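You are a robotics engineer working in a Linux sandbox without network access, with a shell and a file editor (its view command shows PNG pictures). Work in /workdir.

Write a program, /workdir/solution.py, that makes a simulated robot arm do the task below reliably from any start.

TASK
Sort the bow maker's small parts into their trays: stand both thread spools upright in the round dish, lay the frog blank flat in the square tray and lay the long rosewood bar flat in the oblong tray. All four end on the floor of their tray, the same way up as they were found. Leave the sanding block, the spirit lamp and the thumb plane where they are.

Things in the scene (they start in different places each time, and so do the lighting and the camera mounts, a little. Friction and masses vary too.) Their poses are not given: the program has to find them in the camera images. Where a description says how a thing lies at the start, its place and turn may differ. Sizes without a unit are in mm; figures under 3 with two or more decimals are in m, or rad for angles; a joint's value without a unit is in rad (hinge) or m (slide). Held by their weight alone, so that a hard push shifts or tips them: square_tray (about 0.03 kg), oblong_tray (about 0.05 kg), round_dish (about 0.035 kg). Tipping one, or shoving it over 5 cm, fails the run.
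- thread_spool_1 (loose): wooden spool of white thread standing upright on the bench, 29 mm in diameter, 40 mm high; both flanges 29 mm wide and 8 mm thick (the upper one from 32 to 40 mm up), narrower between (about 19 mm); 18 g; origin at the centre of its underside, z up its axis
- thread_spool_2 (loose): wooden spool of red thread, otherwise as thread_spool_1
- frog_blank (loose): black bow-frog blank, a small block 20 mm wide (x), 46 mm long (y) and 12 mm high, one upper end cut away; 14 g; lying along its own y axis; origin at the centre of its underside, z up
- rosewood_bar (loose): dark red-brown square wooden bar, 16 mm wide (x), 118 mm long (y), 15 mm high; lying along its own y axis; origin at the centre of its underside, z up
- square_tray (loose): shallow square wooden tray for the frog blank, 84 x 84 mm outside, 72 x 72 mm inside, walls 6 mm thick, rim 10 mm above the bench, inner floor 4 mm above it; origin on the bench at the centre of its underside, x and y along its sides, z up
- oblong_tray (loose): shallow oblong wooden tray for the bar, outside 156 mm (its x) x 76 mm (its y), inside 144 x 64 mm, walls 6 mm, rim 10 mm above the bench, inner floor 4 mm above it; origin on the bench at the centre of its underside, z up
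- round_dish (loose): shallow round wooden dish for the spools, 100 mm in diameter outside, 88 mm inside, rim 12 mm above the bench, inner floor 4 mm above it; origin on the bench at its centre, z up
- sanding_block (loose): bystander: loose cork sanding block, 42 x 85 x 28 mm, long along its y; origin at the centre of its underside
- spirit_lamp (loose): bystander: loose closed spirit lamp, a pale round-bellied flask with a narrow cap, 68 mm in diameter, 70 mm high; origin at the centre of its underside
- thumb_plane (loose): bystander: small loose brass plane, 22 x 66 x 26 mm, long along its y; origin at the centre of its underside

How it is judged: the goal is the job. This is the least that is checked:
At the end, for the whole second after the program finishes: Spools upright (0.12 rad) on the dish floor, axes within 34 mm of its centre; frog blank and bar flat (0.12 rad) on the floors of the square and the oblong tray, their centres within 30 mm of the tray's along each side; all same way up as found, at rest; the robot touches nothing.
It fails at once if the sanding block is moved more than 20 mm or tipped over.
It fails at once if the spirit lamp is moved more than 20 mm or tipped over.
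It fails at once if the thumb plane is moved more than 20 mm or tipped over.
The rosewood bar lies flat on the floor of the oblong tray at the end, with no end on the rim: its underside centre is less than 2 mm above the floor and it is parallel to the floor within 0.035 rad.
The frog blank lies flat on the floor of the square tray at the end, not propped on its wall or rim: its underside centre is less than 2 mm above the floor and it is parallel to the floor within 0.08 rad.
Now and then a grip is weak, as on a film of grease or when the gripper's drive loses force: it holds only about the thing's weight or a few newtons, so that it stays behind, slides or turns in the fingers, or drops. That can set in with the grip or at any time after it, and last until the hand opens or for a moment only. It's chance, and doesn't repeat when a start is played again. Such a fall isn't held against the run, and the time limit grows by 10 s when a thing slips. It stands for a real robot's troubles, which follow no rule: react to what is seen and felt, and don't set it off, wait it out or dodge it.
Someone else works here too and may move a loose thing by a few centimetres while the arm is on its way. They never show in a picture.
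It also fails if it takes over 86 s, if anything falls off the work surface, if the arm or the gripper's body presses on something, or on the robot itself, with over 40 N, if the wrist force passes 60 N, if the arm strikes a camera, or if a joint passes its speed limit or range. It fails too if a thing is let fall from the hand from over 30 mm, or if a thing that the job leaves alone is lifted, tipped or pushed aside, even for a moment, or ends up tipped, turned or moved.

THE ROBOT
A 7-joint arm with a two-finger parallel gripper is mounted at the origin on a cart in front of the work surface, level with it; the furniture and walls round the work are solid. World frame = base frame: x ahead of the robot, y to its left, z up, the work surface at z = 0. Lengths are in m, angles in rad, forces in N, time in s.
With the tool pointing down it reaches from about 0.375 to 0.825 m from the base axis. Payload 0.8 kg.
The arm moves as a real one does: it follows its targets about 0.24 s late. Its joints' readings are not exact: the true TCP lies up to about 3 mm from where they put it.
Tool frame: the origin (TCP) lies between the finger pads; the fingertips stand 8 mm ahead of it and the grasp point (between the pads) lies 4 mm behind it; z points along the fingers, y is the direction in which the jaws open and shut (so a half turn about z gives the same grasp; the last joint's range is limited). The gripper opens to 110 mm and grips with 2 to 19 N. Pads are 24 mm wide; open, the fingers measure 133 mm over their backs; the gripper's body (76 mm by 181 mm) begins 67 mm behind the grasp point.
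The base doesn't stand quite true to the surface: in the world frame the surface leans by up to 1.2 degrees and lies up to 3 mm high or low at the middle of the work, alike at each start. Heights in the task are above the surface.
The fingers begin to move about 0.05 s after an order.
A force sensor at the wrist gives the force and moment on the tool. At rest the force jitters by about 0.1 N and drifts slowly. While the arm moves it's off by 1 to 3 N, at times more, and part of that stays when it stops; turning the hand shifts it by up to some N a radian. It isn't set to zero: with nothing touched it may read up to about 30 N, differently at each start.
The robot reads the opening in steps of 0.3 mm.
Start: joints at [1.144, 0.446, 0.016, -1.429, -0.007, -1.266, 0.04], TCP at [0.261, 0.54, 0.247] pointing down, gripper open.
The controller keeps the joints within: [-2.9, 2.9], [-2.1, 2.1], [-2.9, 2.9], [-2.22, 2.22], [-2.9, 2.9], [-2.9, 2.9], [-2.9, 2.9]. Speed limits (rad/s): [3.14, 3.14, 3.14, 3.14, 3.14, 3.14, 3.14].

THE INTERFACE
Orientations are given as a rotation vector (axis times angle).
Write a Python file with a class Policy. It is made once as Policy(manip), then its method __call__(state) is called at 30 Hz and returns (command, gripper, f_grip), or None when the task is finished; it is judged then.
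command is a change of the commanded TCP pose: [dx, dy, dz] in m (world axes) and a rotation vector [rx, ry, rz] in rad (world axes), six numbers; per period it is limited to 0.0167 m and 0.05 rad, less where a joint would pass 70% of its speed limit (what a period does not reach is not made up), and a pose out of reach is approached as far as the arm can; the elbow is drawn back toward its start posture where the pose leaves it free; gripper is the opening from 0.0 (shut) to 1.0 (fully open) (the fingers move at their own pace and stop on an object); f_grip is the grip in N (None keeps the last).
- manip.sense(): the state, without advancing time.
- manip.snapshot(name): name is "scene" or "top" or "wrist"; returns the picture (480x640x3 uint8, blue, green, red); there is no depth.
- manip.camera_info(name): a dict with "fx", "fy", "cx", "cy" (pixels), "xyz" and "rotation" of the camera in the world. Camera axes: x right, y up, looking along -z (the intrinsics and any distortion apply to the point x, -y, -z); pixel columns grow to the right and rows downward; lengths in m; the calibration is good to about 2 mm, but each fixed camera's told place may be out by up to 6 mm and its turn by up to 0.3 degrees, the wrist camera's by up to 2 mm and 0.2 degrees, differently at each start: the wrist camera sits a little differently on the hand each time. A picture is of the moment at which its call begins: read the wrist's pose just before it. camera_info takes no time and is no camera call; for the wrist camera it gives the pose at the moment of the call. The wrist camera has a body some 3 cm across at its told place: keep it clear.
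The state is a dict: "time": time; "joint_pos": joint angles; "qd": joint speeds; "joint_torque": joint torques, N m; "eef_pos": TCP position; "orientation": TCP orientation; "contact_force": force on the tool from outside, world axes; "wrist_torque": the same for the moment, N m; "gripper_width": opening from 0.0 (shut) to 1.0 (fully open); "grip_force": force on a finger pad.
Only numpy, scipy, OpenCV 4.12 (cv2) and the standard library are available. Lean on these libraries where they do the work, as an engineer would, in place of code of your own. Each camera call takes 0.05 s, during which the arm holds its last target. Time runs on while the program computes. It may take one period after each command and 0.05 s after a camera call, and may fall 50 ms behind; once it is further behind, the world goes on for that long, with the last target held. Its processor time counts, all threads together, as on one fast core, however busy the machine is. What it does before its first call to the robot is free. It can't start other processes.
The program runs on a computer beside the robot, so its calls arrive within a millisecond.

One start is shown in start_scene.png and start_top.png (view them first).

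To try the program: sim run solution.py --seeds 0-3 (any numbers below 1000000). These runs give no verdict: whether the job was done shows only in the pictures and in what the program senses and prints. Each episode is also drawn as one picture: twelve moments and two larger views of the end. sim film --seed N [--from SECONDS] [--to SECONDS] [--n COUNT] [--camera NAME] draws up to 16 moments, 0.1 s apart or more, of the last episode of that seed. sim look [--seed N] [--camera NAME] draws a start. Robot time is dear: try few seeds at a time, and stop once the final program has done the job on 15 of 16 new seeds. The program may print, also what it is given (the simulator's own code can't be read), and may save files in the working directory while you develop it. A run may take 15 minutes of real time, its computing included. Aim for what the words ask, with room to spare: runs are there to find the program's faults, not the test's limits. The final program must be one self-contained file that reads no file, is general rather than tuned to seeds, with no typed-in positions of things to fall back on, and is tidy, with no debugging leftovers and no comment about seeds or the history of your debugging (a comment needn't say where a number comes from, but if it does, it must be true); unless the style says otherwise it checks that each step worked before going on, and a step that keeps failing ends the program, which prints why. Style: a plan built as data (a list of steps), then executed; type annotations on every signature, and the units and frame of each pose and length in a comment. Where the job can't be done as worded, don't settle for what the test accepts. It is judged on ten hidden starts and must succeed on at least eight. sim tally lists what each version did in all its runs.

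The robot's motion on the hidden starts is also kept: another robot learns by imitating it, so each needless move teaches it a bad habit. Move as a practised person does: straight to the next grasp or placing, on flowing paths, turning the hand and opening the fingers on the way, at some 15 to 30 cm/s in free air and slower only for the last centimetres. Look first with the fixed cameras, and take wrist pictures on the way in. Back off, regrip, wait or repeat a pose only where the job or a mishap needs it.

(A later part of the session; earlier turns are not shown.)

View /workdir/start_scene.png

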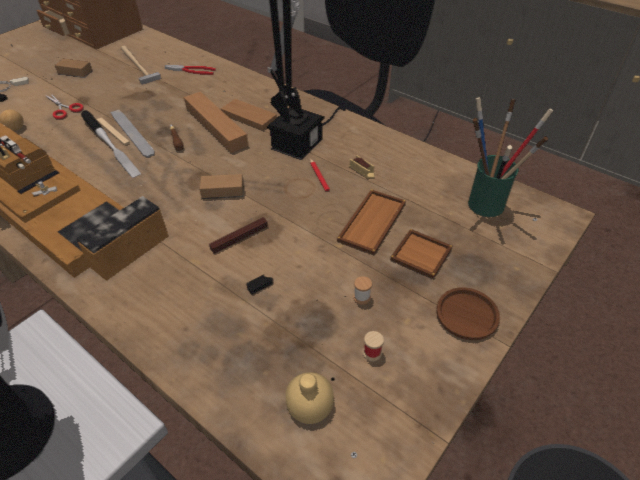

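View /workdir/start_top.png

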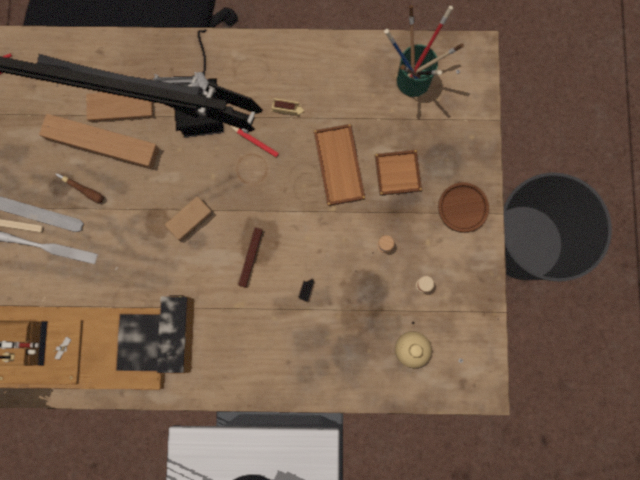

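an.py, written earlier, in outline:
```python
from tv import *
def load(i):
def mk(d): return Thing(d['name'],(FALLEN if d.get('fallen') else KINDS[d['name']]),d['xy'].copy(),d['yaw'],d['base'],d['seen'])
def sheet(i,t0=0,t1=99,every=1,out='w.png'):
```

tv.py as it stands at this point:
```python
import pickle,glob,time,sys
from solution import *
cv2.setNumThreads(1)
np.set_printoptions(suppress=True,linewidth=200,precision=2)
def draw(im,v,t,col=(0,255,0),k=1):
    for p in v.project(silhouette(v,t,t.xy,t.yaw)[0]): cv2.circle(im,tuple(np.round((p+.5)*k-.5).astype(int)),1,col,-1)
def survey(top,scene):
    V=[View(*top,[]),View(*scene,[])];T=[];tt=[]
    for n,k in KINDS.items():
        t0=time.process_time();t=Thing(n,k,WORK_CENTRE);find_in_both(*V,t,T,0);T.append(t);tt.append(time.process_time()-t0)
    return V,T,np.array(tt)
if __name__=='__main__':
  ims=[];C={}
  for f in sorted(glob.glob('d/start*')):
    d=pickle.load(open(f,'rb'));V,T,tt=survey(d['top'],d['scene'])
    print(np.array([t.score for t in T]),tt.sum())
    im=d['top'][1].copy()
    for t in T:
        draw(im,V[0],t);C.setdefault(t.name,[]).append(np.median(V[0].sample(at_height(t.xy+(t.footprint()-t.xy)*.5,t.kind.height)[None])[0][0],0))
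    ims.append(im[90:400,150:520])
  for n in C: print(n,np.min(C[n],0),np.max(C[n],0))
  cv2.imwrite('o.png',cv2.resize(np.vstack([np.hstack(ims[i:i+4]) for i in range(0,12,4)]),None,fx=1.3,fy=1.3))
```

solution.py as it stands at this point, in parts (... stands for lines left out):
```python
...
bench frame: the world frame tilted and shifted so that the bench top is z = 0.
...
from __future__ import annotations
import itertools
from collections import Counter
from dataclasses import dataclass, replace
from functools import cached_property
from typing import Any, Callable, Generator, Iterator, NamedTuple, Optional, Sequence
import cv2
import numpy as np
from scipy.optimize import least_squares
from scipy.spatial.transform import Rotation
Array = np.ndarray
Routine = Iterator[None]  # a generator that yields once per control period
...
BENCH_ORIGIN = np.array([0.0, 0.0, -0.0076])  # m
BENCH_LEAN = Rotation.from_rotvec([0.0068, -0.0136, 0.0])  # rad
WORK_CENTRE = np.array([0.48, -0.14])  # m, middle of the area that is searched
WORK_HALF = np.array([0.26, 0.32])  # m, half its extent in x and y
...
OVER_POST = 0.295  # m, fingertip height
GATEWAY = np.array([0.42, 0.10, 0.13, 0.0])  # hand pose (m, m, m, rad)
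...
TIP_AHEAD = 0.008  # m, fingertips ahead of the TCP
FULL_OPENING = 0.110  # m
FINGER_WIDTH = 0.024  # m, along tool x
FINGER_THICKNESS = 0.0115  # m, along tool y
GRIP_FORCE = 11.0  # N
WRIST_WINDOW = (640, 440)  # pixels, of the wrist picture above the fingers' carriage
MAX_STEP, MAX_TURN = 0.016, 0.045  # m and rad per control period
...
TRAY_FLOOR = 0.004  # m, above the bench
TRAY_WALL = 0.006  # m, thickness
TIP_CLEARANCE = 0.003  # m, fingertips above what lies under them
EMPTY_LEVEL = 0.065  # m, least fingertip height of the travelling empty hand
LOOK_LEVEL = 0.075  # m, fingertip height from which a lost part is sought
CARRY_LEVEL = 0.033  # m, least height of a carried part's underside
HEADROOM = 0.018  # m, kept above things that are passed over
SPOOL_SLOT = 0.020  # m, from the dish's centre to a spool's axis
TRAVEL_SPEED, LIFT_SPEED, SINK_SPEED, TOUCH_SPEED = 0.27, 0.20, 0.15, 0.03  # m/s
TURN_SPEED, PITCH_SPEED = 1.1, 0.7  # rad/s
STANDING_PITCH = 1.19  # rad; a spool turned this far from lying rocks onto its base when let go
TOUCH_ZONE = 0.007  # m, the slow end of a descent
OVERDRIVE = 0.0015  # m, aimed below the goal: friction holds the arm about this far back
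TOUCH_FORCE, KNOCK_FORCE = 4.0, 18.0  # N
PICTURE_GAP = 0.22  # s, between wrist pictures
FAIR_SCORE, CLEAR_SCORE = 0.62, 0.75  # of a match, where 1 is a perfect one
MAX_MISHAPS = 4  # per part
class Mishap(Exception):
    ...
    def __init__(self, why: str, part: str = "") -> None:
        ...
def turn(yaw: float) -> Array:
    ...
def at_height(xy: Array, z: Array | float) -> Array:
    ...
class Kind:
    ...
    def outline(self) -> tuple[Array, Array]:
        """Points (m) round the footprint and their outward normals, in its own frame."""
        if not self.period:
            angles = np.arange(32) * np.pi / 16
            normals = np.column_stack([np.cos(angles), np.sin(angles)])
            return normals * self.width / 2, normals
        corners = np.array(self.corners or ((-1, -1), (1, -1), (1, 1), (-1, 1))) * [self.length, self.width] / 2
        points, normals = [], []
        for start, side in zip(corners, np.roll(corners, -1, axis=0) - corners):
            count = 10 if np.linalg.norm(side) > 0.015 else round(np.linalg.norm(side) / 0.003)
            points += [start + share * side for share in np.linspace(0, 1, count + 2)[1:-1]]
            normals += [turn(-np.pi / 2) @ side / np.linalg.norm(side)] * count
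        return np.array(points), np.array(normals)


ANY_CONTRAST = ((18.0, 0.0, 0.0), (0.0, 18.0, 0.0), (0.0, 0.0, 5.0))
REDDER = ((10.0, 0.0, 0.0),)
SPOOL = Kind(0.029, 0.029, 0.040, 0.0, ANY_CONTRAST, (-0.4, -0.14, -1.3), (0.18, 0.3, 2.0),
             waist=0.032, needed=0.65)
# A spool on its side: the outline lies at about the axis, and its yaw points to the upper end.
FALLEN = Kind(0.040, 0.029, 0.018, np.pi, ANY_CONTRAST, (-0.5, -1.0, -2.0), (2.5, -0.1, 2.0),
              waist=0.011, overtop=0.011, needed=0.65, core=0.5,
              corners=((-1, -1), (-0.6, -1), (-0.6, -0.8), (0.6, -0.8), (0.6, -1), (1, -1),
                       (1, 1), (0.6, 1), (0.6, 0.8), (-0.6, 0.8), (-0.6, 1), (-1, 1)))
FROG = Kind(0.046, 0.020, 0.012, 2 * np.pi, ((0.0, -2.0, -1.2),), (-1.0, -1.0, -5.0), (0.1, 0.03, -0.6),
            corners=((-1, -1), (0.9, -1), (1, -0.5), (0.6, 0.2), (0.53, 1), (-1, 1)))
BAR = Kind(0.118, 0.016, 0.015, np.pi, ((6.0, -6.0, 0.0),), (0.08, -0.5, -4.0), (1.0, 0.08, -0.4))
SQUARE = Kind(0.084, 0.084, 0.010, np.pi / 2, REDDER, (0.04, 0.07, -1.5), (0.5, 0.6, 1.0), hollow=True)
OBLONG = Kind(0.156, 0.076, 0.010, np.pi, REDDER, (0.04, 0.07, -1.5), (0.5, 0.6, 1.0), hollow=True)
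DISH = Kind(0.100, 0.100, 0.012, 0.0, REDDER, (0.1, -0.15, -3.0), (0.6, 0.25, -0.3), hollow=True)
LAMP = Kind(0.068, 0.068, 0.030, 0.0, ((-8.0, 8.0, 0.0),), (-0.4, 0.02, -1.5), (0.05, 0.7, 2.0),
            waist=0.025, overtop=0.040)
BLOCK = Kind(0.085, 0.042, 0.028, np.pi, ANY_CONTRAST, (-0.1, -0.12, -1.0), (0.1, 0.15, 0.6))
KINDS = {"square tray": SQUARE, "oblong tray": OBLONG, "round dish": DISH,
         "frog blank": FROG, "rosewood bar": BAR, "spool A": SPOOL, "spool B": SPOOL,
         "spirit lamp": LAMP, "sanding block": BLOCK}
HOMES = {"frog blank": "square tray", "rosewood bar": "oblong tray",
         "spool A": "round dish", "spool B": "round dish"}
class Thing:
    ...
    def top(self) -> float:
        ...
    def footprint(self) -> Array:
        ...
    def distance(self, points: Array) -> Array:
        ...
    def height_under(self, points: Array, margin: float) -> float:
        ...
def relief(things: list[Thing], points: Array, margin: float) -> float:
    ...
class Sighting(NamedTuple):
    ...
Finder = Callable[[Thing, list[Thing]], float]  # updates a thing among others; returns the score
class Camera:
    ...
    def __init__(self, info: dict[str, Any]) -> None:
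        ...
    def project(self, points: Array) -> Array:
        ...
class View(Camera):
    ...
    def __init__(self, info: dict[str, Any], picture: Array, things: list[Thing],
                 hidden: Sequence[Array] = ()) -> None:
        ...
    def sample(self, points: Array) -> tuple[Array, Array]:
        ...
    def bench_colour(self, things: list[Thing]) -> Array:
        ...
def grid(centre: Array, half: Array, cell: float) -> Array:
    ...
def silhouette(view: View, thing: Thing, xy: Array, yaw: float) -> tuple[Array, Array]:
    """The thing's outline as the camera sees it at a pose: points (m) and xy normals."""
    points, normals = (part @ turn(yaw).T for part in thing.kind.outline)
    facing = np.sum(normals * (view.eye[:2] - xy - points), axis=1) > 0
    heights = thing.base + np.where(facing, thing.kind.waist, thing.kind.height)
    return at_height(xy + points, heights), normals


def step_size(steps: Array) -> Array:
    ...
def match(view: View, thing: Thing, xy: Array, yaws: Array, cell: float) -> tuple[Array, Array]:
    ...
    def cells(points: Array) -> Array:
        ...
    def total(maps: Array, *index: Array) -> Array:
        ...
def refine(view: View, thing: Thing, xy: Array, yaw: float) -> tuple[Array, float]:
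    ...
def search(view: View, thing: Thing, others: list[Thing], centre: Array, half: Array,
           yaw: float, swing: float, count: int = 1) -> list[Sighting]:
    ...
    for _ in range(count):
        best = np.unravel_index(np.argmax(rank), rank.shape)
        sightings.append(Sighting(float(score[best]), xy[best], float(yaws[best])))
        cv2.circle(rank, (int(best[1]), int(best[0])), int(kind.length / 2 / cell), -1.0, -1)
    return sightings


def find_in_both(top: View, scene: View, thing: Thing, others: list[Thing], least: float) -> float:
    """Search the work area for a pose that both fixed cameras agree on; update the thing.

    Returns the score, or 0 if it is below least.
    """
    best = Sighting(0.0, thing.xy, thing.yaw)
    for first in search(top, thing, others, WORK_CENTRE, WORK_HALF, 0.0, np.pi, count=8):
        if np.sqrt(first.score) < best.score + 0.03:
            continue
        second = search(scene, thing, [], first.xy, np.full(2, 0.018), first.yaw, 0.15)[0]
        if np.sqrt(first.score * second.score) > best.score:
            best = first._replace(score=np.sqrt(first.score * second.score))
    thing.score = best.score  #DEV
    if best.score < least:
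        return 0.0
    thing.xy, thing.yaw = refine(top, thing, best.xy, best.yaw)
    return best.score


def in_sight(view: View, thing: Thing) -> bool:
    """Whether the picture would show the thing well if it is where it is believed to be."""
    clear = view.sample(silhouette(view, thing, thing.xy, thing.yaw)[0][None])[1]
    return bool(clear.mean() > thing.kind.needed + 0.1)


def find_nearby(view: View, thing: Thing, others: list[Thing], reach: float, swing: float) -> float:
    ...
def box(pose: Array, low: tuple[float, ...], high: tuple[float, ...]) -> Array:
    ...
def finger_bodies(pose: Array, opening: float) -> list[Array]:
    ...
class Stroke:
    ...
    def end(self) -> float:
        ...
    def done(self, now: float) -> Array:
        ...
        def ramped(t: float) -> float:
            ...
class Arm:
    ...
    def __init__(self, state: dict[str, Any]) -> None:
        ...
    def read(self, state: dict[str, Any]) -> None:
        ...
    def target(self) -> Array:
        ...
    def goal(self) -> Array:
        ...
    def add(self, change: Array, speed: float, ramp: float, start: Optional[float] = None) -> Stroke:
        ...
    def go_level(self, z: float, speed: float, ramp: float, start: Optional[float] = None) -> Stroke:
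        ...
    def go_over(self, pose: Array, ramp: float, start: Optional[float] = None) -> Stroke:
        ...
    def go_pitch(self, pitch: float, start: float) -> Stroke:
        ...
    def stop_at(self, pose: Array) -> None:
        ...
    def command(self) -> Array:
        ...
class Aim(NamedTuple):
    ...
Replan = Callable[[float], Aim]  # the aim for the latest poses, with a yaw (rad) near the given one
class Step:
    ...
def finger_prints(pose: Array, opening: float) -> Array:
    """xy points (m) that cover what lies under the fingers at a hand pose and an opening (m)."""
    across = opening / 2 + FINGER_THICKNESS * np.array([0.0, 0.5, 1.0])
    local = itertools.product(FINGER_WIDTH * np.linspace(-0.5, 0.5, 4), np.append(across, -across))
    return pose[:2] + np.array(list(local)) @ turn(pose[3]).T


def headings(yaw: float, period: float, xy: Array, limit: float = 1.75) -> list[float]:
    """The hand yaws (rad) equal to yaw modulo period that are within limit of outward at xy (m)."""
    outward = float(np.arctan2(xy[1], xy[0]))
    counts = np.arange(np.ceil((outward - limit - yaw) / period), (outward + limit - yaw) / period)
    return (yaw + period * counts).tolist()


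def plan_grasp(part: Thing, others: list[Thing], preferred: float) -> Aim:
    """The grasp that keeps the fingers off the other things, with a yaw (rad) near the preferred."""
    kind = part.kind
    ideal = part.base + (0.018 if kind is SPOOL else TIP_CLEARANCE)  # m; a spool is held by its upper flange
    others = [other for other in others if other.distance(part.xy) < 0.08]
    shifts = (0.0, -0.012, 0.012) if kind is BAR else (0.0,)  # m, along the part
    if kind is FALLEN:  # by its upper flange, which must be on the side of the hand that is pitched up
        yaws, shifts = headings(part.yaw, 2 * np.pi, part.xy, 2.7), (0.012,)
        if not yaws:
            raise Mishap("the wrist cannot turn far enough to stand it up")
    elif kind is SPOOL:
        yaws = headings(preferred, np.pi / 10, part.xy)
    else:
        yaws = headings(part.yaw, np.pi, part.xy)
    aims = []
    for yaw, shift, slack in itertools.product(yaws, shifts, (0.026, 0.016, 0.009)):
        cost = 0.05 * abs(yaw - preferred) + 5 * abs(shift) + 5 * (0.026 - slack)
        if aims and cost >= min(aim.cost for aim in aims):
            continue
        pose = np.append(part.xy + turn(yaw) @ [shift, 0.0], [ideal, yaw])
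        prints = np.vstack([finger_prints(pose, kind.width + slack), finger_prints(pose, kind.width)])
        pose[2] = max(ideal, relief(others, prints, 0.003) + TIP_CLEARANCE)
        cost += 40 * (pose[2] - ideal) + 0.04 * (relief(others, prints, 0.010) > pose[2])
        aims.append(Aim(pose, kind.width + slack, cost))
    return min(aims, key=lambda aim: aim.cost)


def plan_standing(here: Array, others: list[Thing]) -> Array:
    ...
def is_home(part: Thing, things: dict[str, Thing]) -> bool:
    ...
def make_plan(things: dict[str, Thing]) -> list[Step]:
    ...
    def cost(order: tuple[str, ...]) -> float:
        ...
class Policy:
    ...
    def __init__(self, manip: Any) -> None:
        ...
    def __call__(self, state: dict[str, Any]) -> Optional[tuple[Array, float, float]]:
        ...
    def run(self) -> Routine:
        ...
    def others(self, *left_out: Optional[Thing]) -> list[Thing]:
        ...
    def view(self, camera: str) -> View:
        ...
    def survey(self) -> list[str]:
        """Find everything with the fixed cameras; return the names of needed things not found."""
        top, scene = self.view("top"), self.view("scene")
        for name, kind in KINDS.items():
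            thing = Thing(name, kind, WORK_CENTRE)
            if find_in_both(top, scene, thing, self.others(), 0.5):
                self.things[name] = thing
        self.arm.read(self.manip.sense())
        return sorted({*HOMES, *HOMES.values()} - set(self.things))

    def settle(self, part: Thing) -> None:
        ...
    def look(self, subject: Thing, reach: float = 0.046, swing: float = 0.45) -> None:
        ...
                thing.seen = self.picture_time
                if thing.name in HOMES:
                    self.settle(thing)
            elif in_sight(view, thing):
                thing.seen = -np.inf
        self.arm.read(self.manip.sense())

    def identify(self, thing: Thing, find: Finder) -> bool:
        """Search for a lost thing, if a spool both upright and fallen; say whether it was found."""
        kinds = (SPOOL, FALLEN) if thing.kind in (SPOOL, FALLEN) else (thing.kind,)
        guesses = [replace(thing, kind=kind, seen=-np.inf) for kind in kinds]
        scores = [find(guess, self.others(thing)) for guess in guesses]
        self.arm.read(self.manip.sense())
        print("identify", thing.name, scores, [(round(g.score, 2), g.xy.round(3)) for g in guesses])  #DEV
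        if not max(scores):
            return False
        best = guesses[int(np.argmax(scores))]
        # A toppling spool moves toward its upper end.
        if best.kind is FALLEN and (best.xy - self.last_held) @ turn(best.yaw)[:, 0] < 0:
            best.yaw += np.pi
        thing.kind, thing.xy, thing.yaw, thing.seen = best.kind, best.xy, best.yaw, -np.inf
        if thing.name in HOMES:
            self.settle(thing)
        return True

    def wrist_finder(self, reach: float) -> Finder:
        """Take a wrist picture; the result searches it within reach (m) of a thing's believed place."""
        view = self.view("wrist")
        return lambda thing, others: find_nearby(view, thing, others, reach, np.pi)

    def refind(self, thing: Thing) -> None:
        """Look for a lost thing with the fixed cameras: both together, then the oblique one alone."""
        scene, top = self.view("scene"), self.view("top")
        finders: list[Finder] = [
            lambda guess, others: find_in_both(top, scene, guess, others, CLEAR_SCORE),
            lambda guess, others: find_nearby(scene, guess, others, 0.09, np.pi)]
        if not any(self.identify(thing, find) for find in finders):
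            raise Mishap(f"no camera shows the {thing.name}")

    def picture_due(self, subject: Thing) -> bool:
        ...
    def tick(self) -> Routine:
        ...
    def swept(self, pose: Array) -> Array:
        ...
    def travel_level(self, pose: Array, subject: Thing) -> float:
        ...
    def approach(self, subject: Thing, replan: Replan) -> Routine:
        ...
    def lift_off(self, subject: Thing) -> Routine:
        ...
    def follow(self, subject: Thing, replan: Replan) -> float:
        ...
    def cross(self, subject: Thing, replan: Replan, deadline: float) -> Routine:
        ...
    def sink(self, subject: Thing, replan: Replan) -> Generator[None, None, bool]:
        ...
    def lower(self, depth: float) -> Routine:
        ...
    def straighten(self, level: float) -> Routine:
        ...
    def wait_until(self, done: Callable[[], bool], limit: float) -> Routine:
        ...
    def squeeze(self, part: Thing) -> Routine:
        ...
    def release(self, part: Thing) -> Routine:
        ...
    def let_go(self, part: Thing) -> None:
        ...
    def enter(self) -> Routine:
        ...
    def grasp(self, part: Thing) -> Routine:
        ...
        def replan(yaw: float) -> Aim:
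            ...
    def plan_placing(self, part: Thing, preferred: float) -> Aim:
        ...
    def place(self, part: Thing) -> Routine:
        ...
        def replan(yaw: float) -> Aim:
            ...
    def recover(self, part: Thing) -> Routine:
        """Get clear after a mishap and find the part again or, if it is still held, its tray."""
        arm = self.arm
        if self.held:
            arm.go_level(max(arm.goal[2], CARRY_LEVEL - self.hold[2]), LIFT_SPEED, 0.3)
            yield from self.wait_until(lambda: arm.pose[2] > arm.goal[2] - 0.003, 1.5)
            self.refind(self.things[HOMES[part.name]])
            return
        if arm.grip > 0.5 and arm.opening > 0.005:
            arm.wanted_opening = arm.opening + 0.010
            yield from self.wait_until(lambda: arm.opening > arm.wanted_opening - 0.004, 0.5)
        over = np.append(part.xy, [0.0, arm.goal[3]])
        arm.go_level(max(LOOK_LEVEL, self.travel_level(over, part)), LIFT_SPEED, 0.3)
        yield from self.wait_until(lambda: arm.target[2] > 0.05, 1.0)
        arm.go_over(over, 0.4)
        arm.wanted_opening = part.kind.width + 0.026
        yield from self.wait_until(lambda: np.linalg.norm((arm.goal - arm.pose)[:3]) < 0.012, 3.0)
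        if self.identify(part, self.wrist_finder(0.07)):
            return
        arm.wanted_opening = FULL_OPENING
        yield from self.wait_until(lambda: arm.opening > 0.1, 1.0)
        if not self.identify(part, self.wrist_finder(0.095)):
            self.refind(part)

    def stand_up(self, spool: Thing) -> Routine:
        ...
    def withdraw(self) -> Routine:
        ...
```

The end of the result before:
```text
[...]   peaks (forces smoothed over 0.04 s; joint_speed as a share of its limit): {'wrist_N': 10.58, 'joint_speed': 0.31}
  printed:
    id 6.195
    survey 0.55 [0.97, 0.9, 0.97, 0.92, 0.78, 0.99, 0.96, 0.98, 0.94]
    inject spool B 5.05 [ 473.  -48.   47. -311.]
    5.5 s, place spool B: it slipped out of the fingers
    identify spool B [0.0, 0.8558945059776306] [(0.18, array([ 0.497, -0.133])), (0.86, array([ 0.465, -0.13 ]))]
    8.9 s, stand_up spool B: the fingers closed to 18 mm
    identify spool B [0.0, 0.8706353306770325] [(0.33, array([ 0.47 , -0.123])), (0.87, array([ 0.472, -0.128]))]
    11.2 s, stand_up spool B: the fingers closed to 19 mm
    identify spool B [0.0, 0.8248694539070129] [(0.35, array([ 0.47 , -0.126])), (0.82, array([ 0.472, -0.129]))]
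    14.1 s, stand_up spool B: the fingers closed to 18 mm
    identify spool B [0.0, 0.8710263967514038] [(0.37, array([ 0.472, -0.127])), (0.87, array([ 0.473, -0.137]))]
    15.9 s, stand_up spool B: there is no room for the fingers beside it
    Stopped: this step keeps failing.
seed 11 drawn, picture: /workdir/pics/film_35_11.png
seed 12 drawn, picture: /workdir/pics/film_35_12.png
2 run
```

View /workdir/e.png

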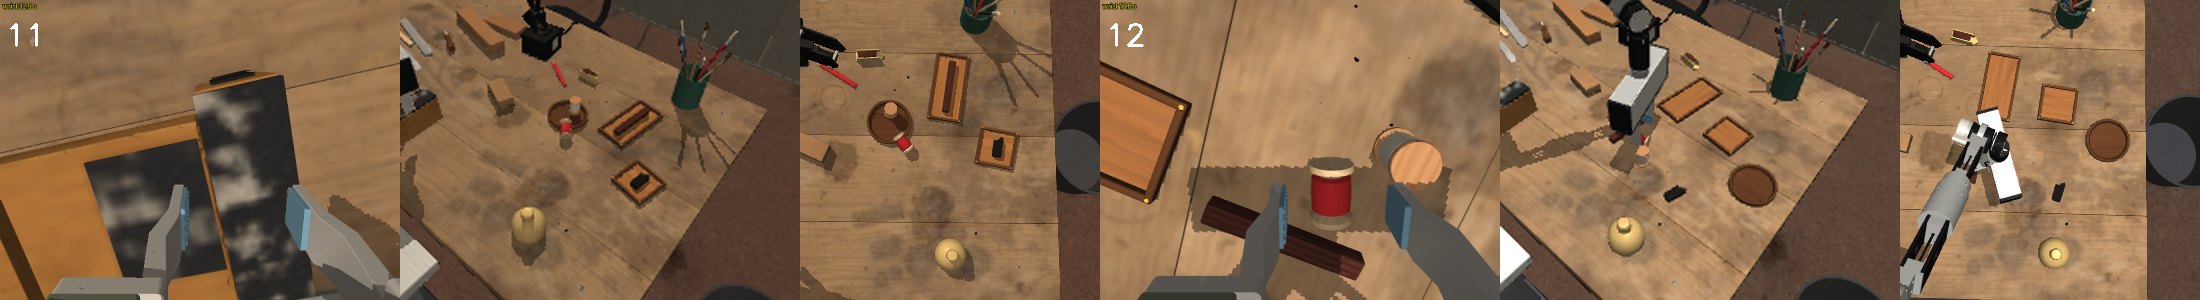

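```bash
cd /workdir; python3 an.py -11.975 25.5 27.3 | tail -3; cp w.png w1.png; python3 an.py 6.195 6 11.5 ; python3 -c "
import cv2,numpy as np
cv2.imwrite('w.png',np.vstack([cv2.imread('w1.png'),cv2.imread('w.png')]))"; sim film --seed 12 --from 8.3 --to 9.3 --n 8 --camera wrist
```

View /workdir/w.png

View /workdir/pics/part_3_12.png

```text
25.89 z62 *rouh 0.81 [-4.  -3.8] | spoB 1.00 [2.8 0.6]
26.61 z81 
27.09 z83 
4.08 spool B [ 472.5  -35.1   20.2 -309.9] [1.6 0.6 1.6 0.7]
8.62 spool B [  474.6  -134.4     4.7 -1239.1] [  0.3   0.3   1.1 -13.1]
11.00 spool B [  475.9  -138.1     5.  -1220.9] [ 1.5 -1.1  1.4 22.6]
13.82 spool B [  474.9  -137.8     4.8 -1273.4] [ -0.7   0.1   1.2 -34.1]
15.92 spool B [  475.4  -144.9    45.1 -1274.3] [ 0.2 -1.8  1.5 -2.2]
6.22 z81 
6.27 z82 *spoB 0.87 [ 0.5 -0.1]
6.52 z81 rosr 0.78 [-0.4  1.2] | *spoB 0.81 [3.1 1. ]
6.77 z77 rosr 0.86 [0.5 0.3] | *spoB 0.82 [1.6 0.7]
7.02 z74 rosr 0.84 [0.2 0.4] | *spoB 0.83 [0.9 1.8]
7.27 z73 rosr 0.88 [ 0.3 -0. ] | *spoB 0.90 [-2.3  0.9]
7.52 z71 rosr 0.89 [0.2 0. ] | spoA 0.91 [-3.4 -1.8] | *spoB 0.78 [1.1 3.1]
7.77 z58 rosr 0.89 [0.  0.6] | spoA 0.90 [ 0.3 -0.1] | *spoB 0.84 [ 0.1 -0.2]
8.02 z53 rosr 0.87 [-0.1 -0.4] | spoA 0.89 [0.  0.1] | *spoB 0.82 [ 0.7 -0.6]
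8.27 z32 spoA 0.83 [0.3 0. ] | *spoB 0.82 [-0.5  0.3]
9.85 z72 
9.90 z75 rosr 0.91 [0.3 0.4] | spoA 0.97 [ 0.2 -0.4] | *spoB 0.87 [-0.1 -0.3]
10.15 z81 rosr 0.88 [-0.  -0.5] | spoA 0.97 [ 0.1 -0.3] | *spoB 0.86 [ 0.2 -0.3]
10.40 z68 rosr 0.88 [-0.1  0. ] | spoA 0.92 [-0.1  0. ] | *spoB 0.84 [-0.2  0.8]
10.65 z34 spoA 0.94 [-0.   0.5] | *spoB 0.76 [-1.3  1.7]
picture: /workdir/pics/part_3_12.png
```

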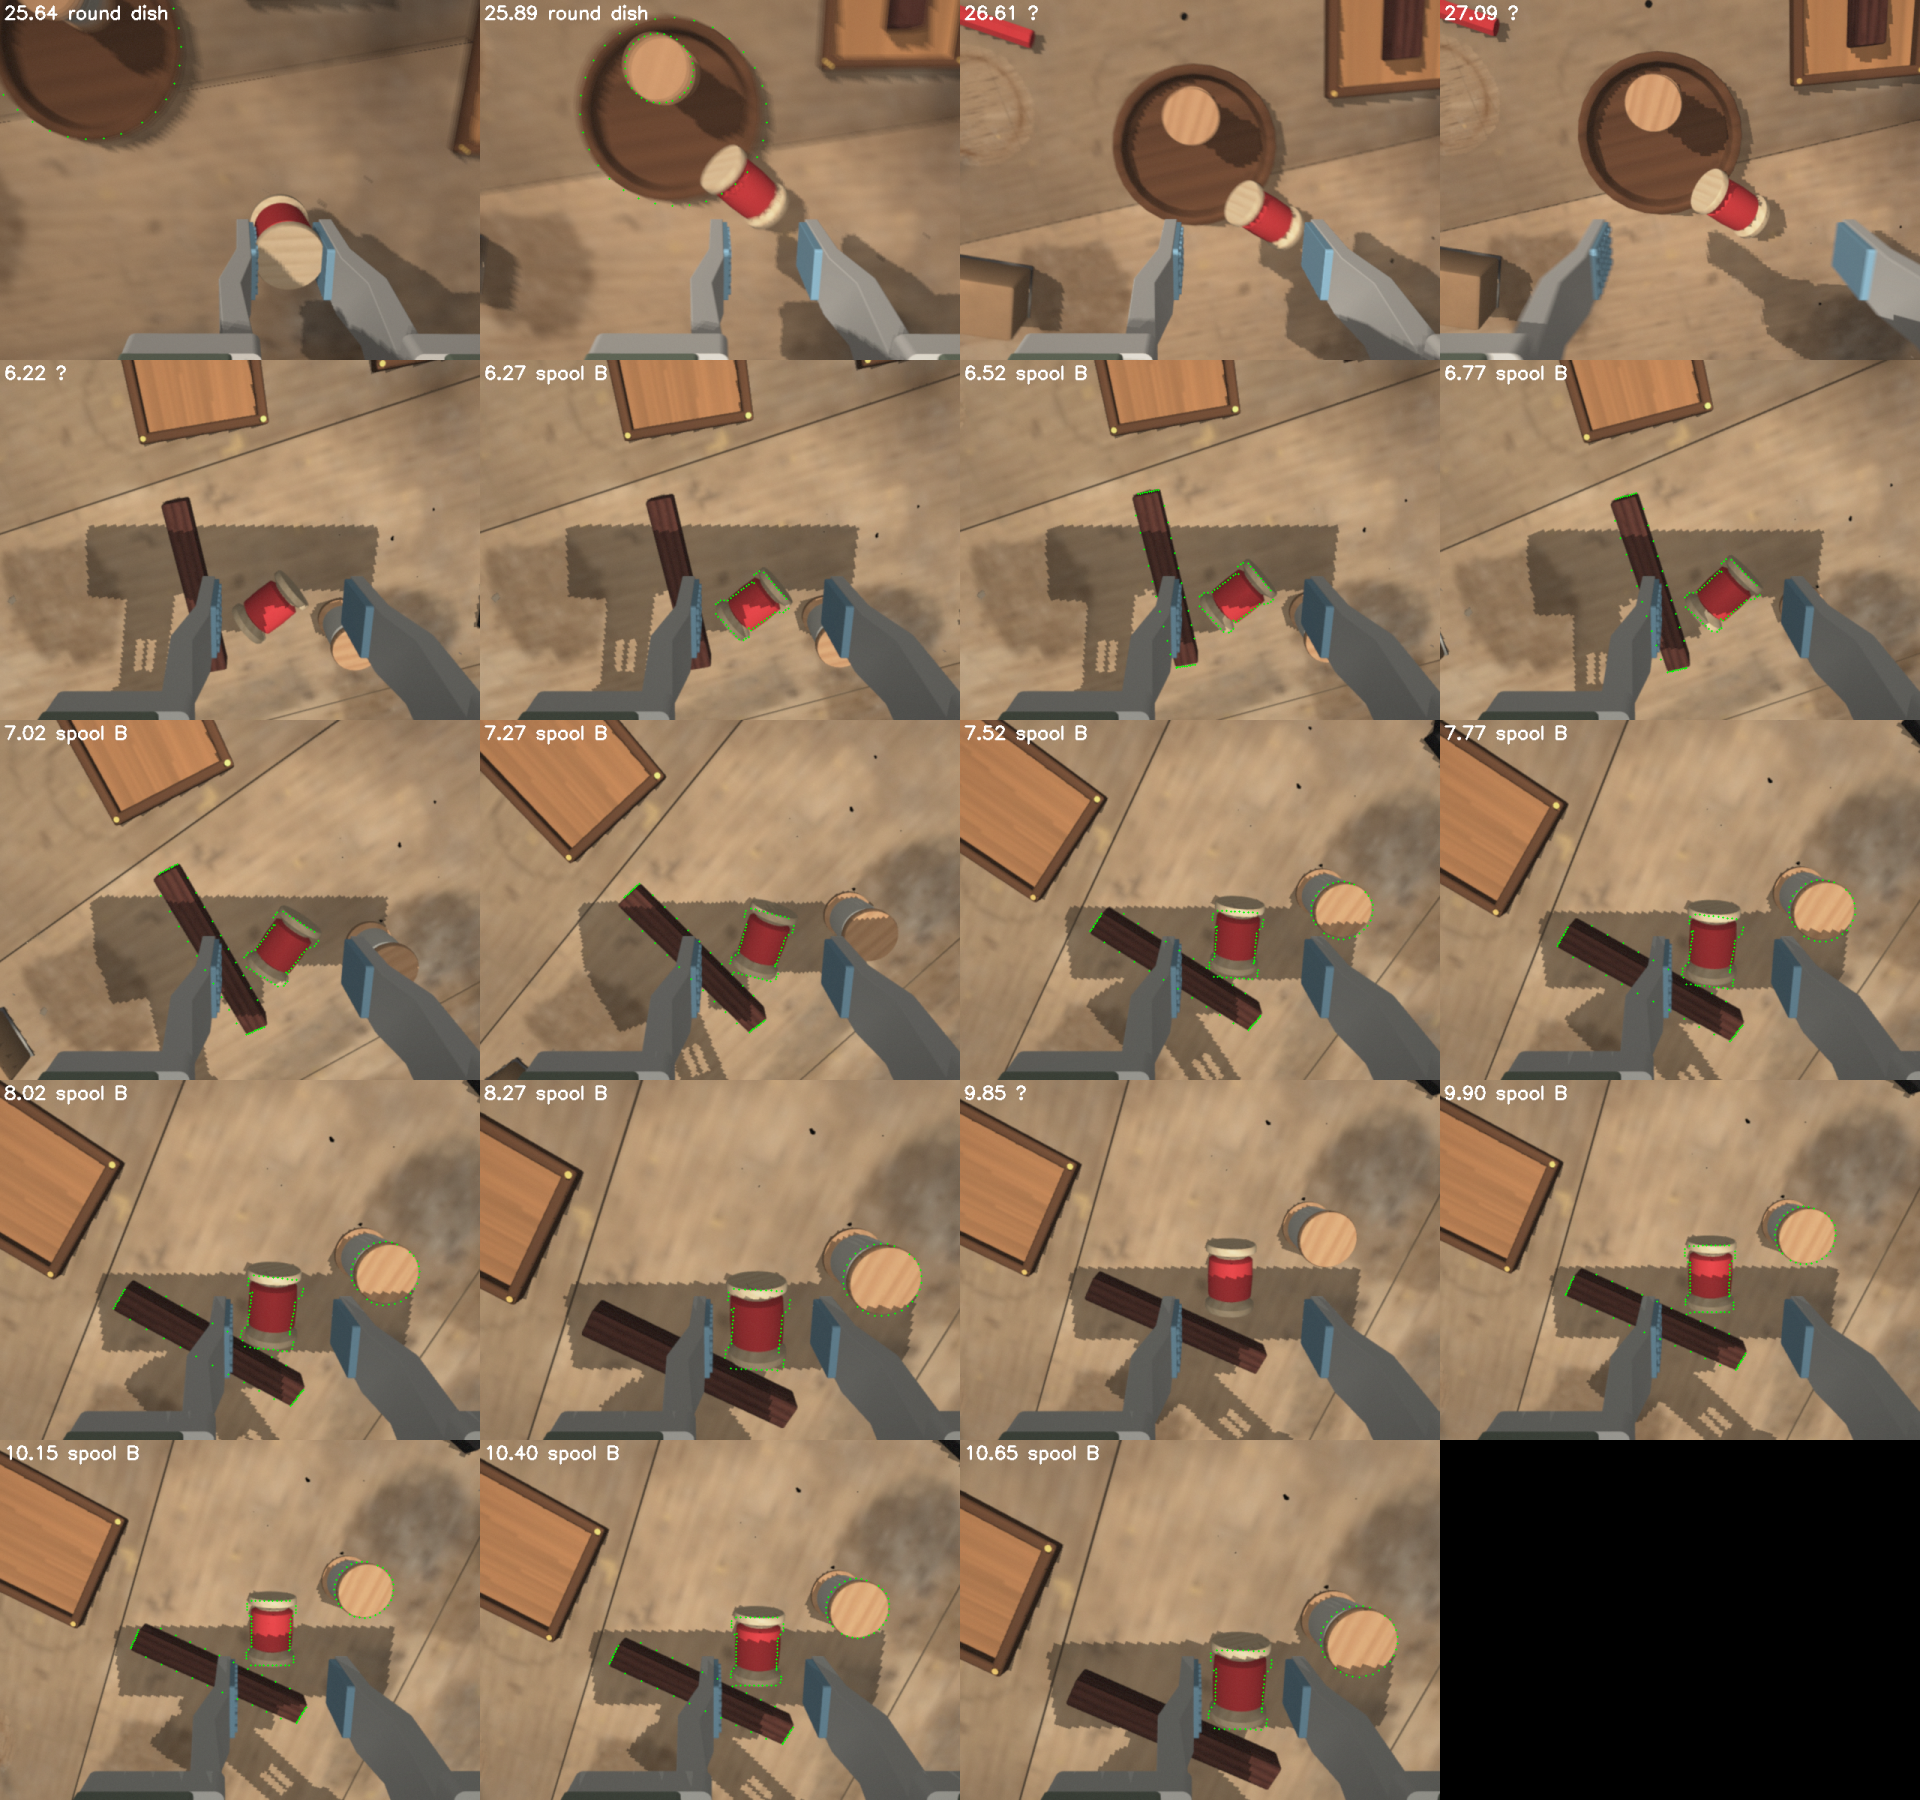

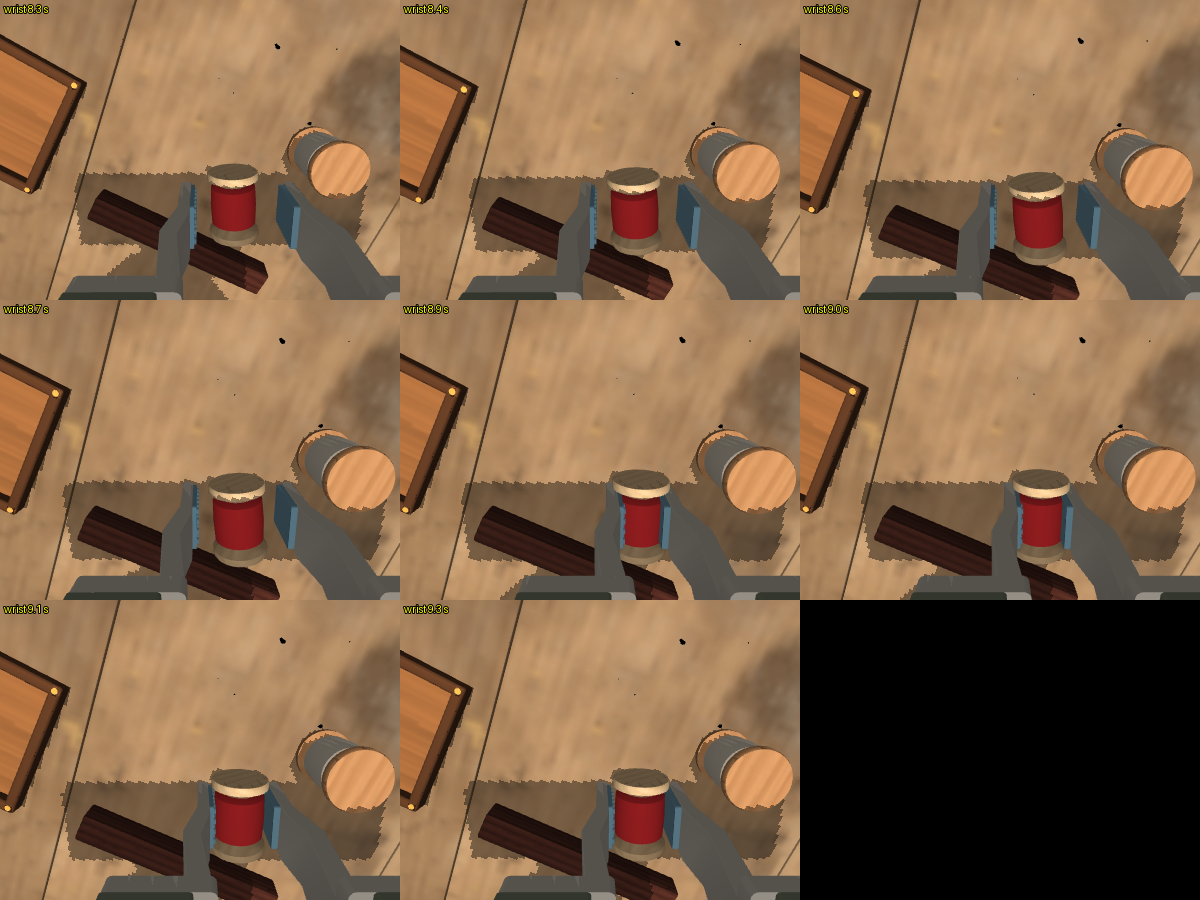

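```bash
cd /workdir; python3 - <<'E'
s=open('solution.py').read()
def rep(a,b):
    global s
    assert s.count(a)==1,(s.count(a),a)
    s=s.replace(a,b)
def cut(a,b,new):
    global s
    i=s.index(a);j=s.index(b,i) if b else len(s);s=s[:i]+new+s[j:]
rep("# A spool on its side: the outline lies at about the axis, and its yaw points to the upper end.","# A spool on its side; its yaw points to the end that was up.")
rep("FALLEN = Kind(0.040, 0.029, 0.018,","FALLEN = Kind(0.040, 0.029, 0.025,")
rep("waist=0.011, overtop=0.011, needed","overtop=0.004, needed")
rep('''    heights = thing.base + np.where(facing, thing.kind.waist, thing.kind.height)
    return at_height(xy + points, heights), normals''','''    heights = np.where(facing, thing.kind.waist, thing.kind.height)
    if thing.kind is FALLEN:  # its sides show at the height of its axis, its ends as arcs over it
        (_, across), (endwise, _) = (part.T for part in FALLEN.outline)
        radius = FALLEN.width / 2
        heights = radius + np.abs(endwise) * np.sqrt(np.maximum(radius ** 2 - across ** 2, 0))
    return at_height(xy + points, thing.base + heights), normals''')
rep("2.7), (0.012,)","2.7), (0.016,)")
cut("def find_in_both(","        if np.sqrt(first.score) <",'''def find_in_both(top: View, scene: View, thing: Thing, others: list[Thing], half: Array) -> float:
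    """Search thing.xy +- half (m) for a pose that both fixed cameras agree on; update the thing.

    Returns the score, or 0 if it is not found.
    """
    best = Sighting(0.0, thing.xy, thing.yaw)
    for first in search(top, thing, others, thing.xy, half, 0.0, np.pi, count=8):
''')
rep("if best.score < least:","if best.score < 0.5:")
rep("find_in_both(top, scene, thing, self.others(), 0.5)","find_in_both(top, scene, thing, self.others(), WORK_HALF)")
rep("find_in_both(top, scene, guess, others, CLEAR_SCORE)","find_in_both(top, scene, guess, others, np.full(2, 0.15))")
rep("find_nearby(scene, guess, others, 0.09, np.pi)]","find_anew(scene, guess, others, 0.09)]")
rep("find_nearby(view, thing, others, reach, np.pi)","find_anew(view, thing, others, reach)")
rep("def in_sight(",'''def find_anew(view: View, thing: Thing, others: list[Thing], reach: float) -> float:
    """Search within reach (m) of a thing's believed place, at any yaw; update it; return the score."""
    best = search(view, thing, others, thing.xy, np.full(2, reach), thing.yaw, np.pi)[0]
    thing.score = best.score  #DEV
    thing.xy, thing.yaw = refine(view, thing, best.xy, best.yaw)
    return best.score


def in_sight(''')
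rep("    def identify(self, thing: Thing, find: Finder) -> bool:\n        \"\"\"Search for a lost thing, if a spool both upright and fallen; say whether it was found.\"\"\"",
"    def identify(self, thing: Thing, find: Finder, least: float) -> bool:\n        \"\"\"Search for a lost thing, a spool both upright and fallen; it must score at least least.\"\"\"")
rep('''        scores = [find(guess, self.others(thing)) for guess in guesses]
''','''        scores = [find(guess, self.others(thing)) * within_reach(guess.xy) for guess in guesses]
''')
rep("        if not max(scores):","        if max(scores) < least:")
rep("self.identify(thing, find) for","self.identify(thing, find, CLEAR_SCORE) for")
rep("self.wrist_finder(0.07))","self.wrist_finder(0.07), CLEAR_SCORE)")
rep("self.wrist_finder(0.095))","self.wrist_finder(0.095), FAIR_SCORE)")
rep("def headings(",'''def within_reach(xy: Array) -> bool:
    """Whether the hand can go down at xy (m): in the arm's reach, and clear of the bow jig's side."""
    return bool(0.36 < np.linalg.norm(xy) < 0.80 and xy[1] < GATEWAY[1])


def headings(''')
open('solution.py','w').write(s)
E
sed -i "s/find_in_both(\*V,t,T,0)/find_in_both(*V,t,T,WORK_HALF)/" tv.py
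python3 - <<'E'
from an import *
ims=[]
for i,t0,t1,xy,base in(('-11.975',26.5,27.2,[.548,-.129],.008),('6.195',6,8.3,[.47,-.12],0)):
  log,pics,ev=load(i)
  T=[mk(d) for d in pics[0][4]][:3]
  for k,(c,st,ci,im,x) in enumerate(pics):
    if t0<st['time']<t1 and c=='wrist':
        a=Arm(st);v=View(ci,im,T,finger_bodies(a.pose,a.opening));im=im.copy();o=[]
        for kind,col in((FALLEN,(0,255,0)),):
            t=Thing('s',kind,np.array(xy),0,base);s=find_anew(v,t,[],.07);draw(im,v,t,col);o.append((round(s,2),(t.xy*1000).round(),round(t.yaw,2)))
        print(c,st['time'],o);ims.append(im[150:,130:580])
cv2.imwrite('w.png',np.vstack([np.hstack(ims[i:i+4]) for i in(0,4,8)]))
E
```

View /workdir/w.png

```text
wrist 26.6083 [(0.66, array([ 534., -149.]), np.float64(0.85))]
wrist 27.0917 [(0.66, array([ 546., -137.]), np.float64(0.79))]
wrist 6.2167 [(0.78, array([ 467., -133.]), np.float64(-1.17))]
wrist 6.2667 [(0.77, array([ 467., -133.]), np.float64(-1.17))]
wrist 6.5167 [(0.76, array([ 470., -132.]), np.float64(-1.17))]
wrist 6.7667 [(0.81, array([ 471., -131.]), np.float64(-1.2))]
wrist 7.0167 [(0.79, array([ 473., -130.]), np.float64(-1.16))]
wrist 7.2667 [(0.81, array([ 470., -131.]), np.float64(-1.18))]
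wrist 7.5167 [(0.82, array([ 471., -125.]), np.float64(-1.13))]
wrist 7.7667 [(0.84, array([ 470., -125.]), np.float64(-1.16))]
wrist 8.0167 [(0.83, array([ 471., -125.]), np.float64(-1.13))]
wrist 8.2667 [(0.83, array([ 472., -127.]), np.float64(-1.18))]
```

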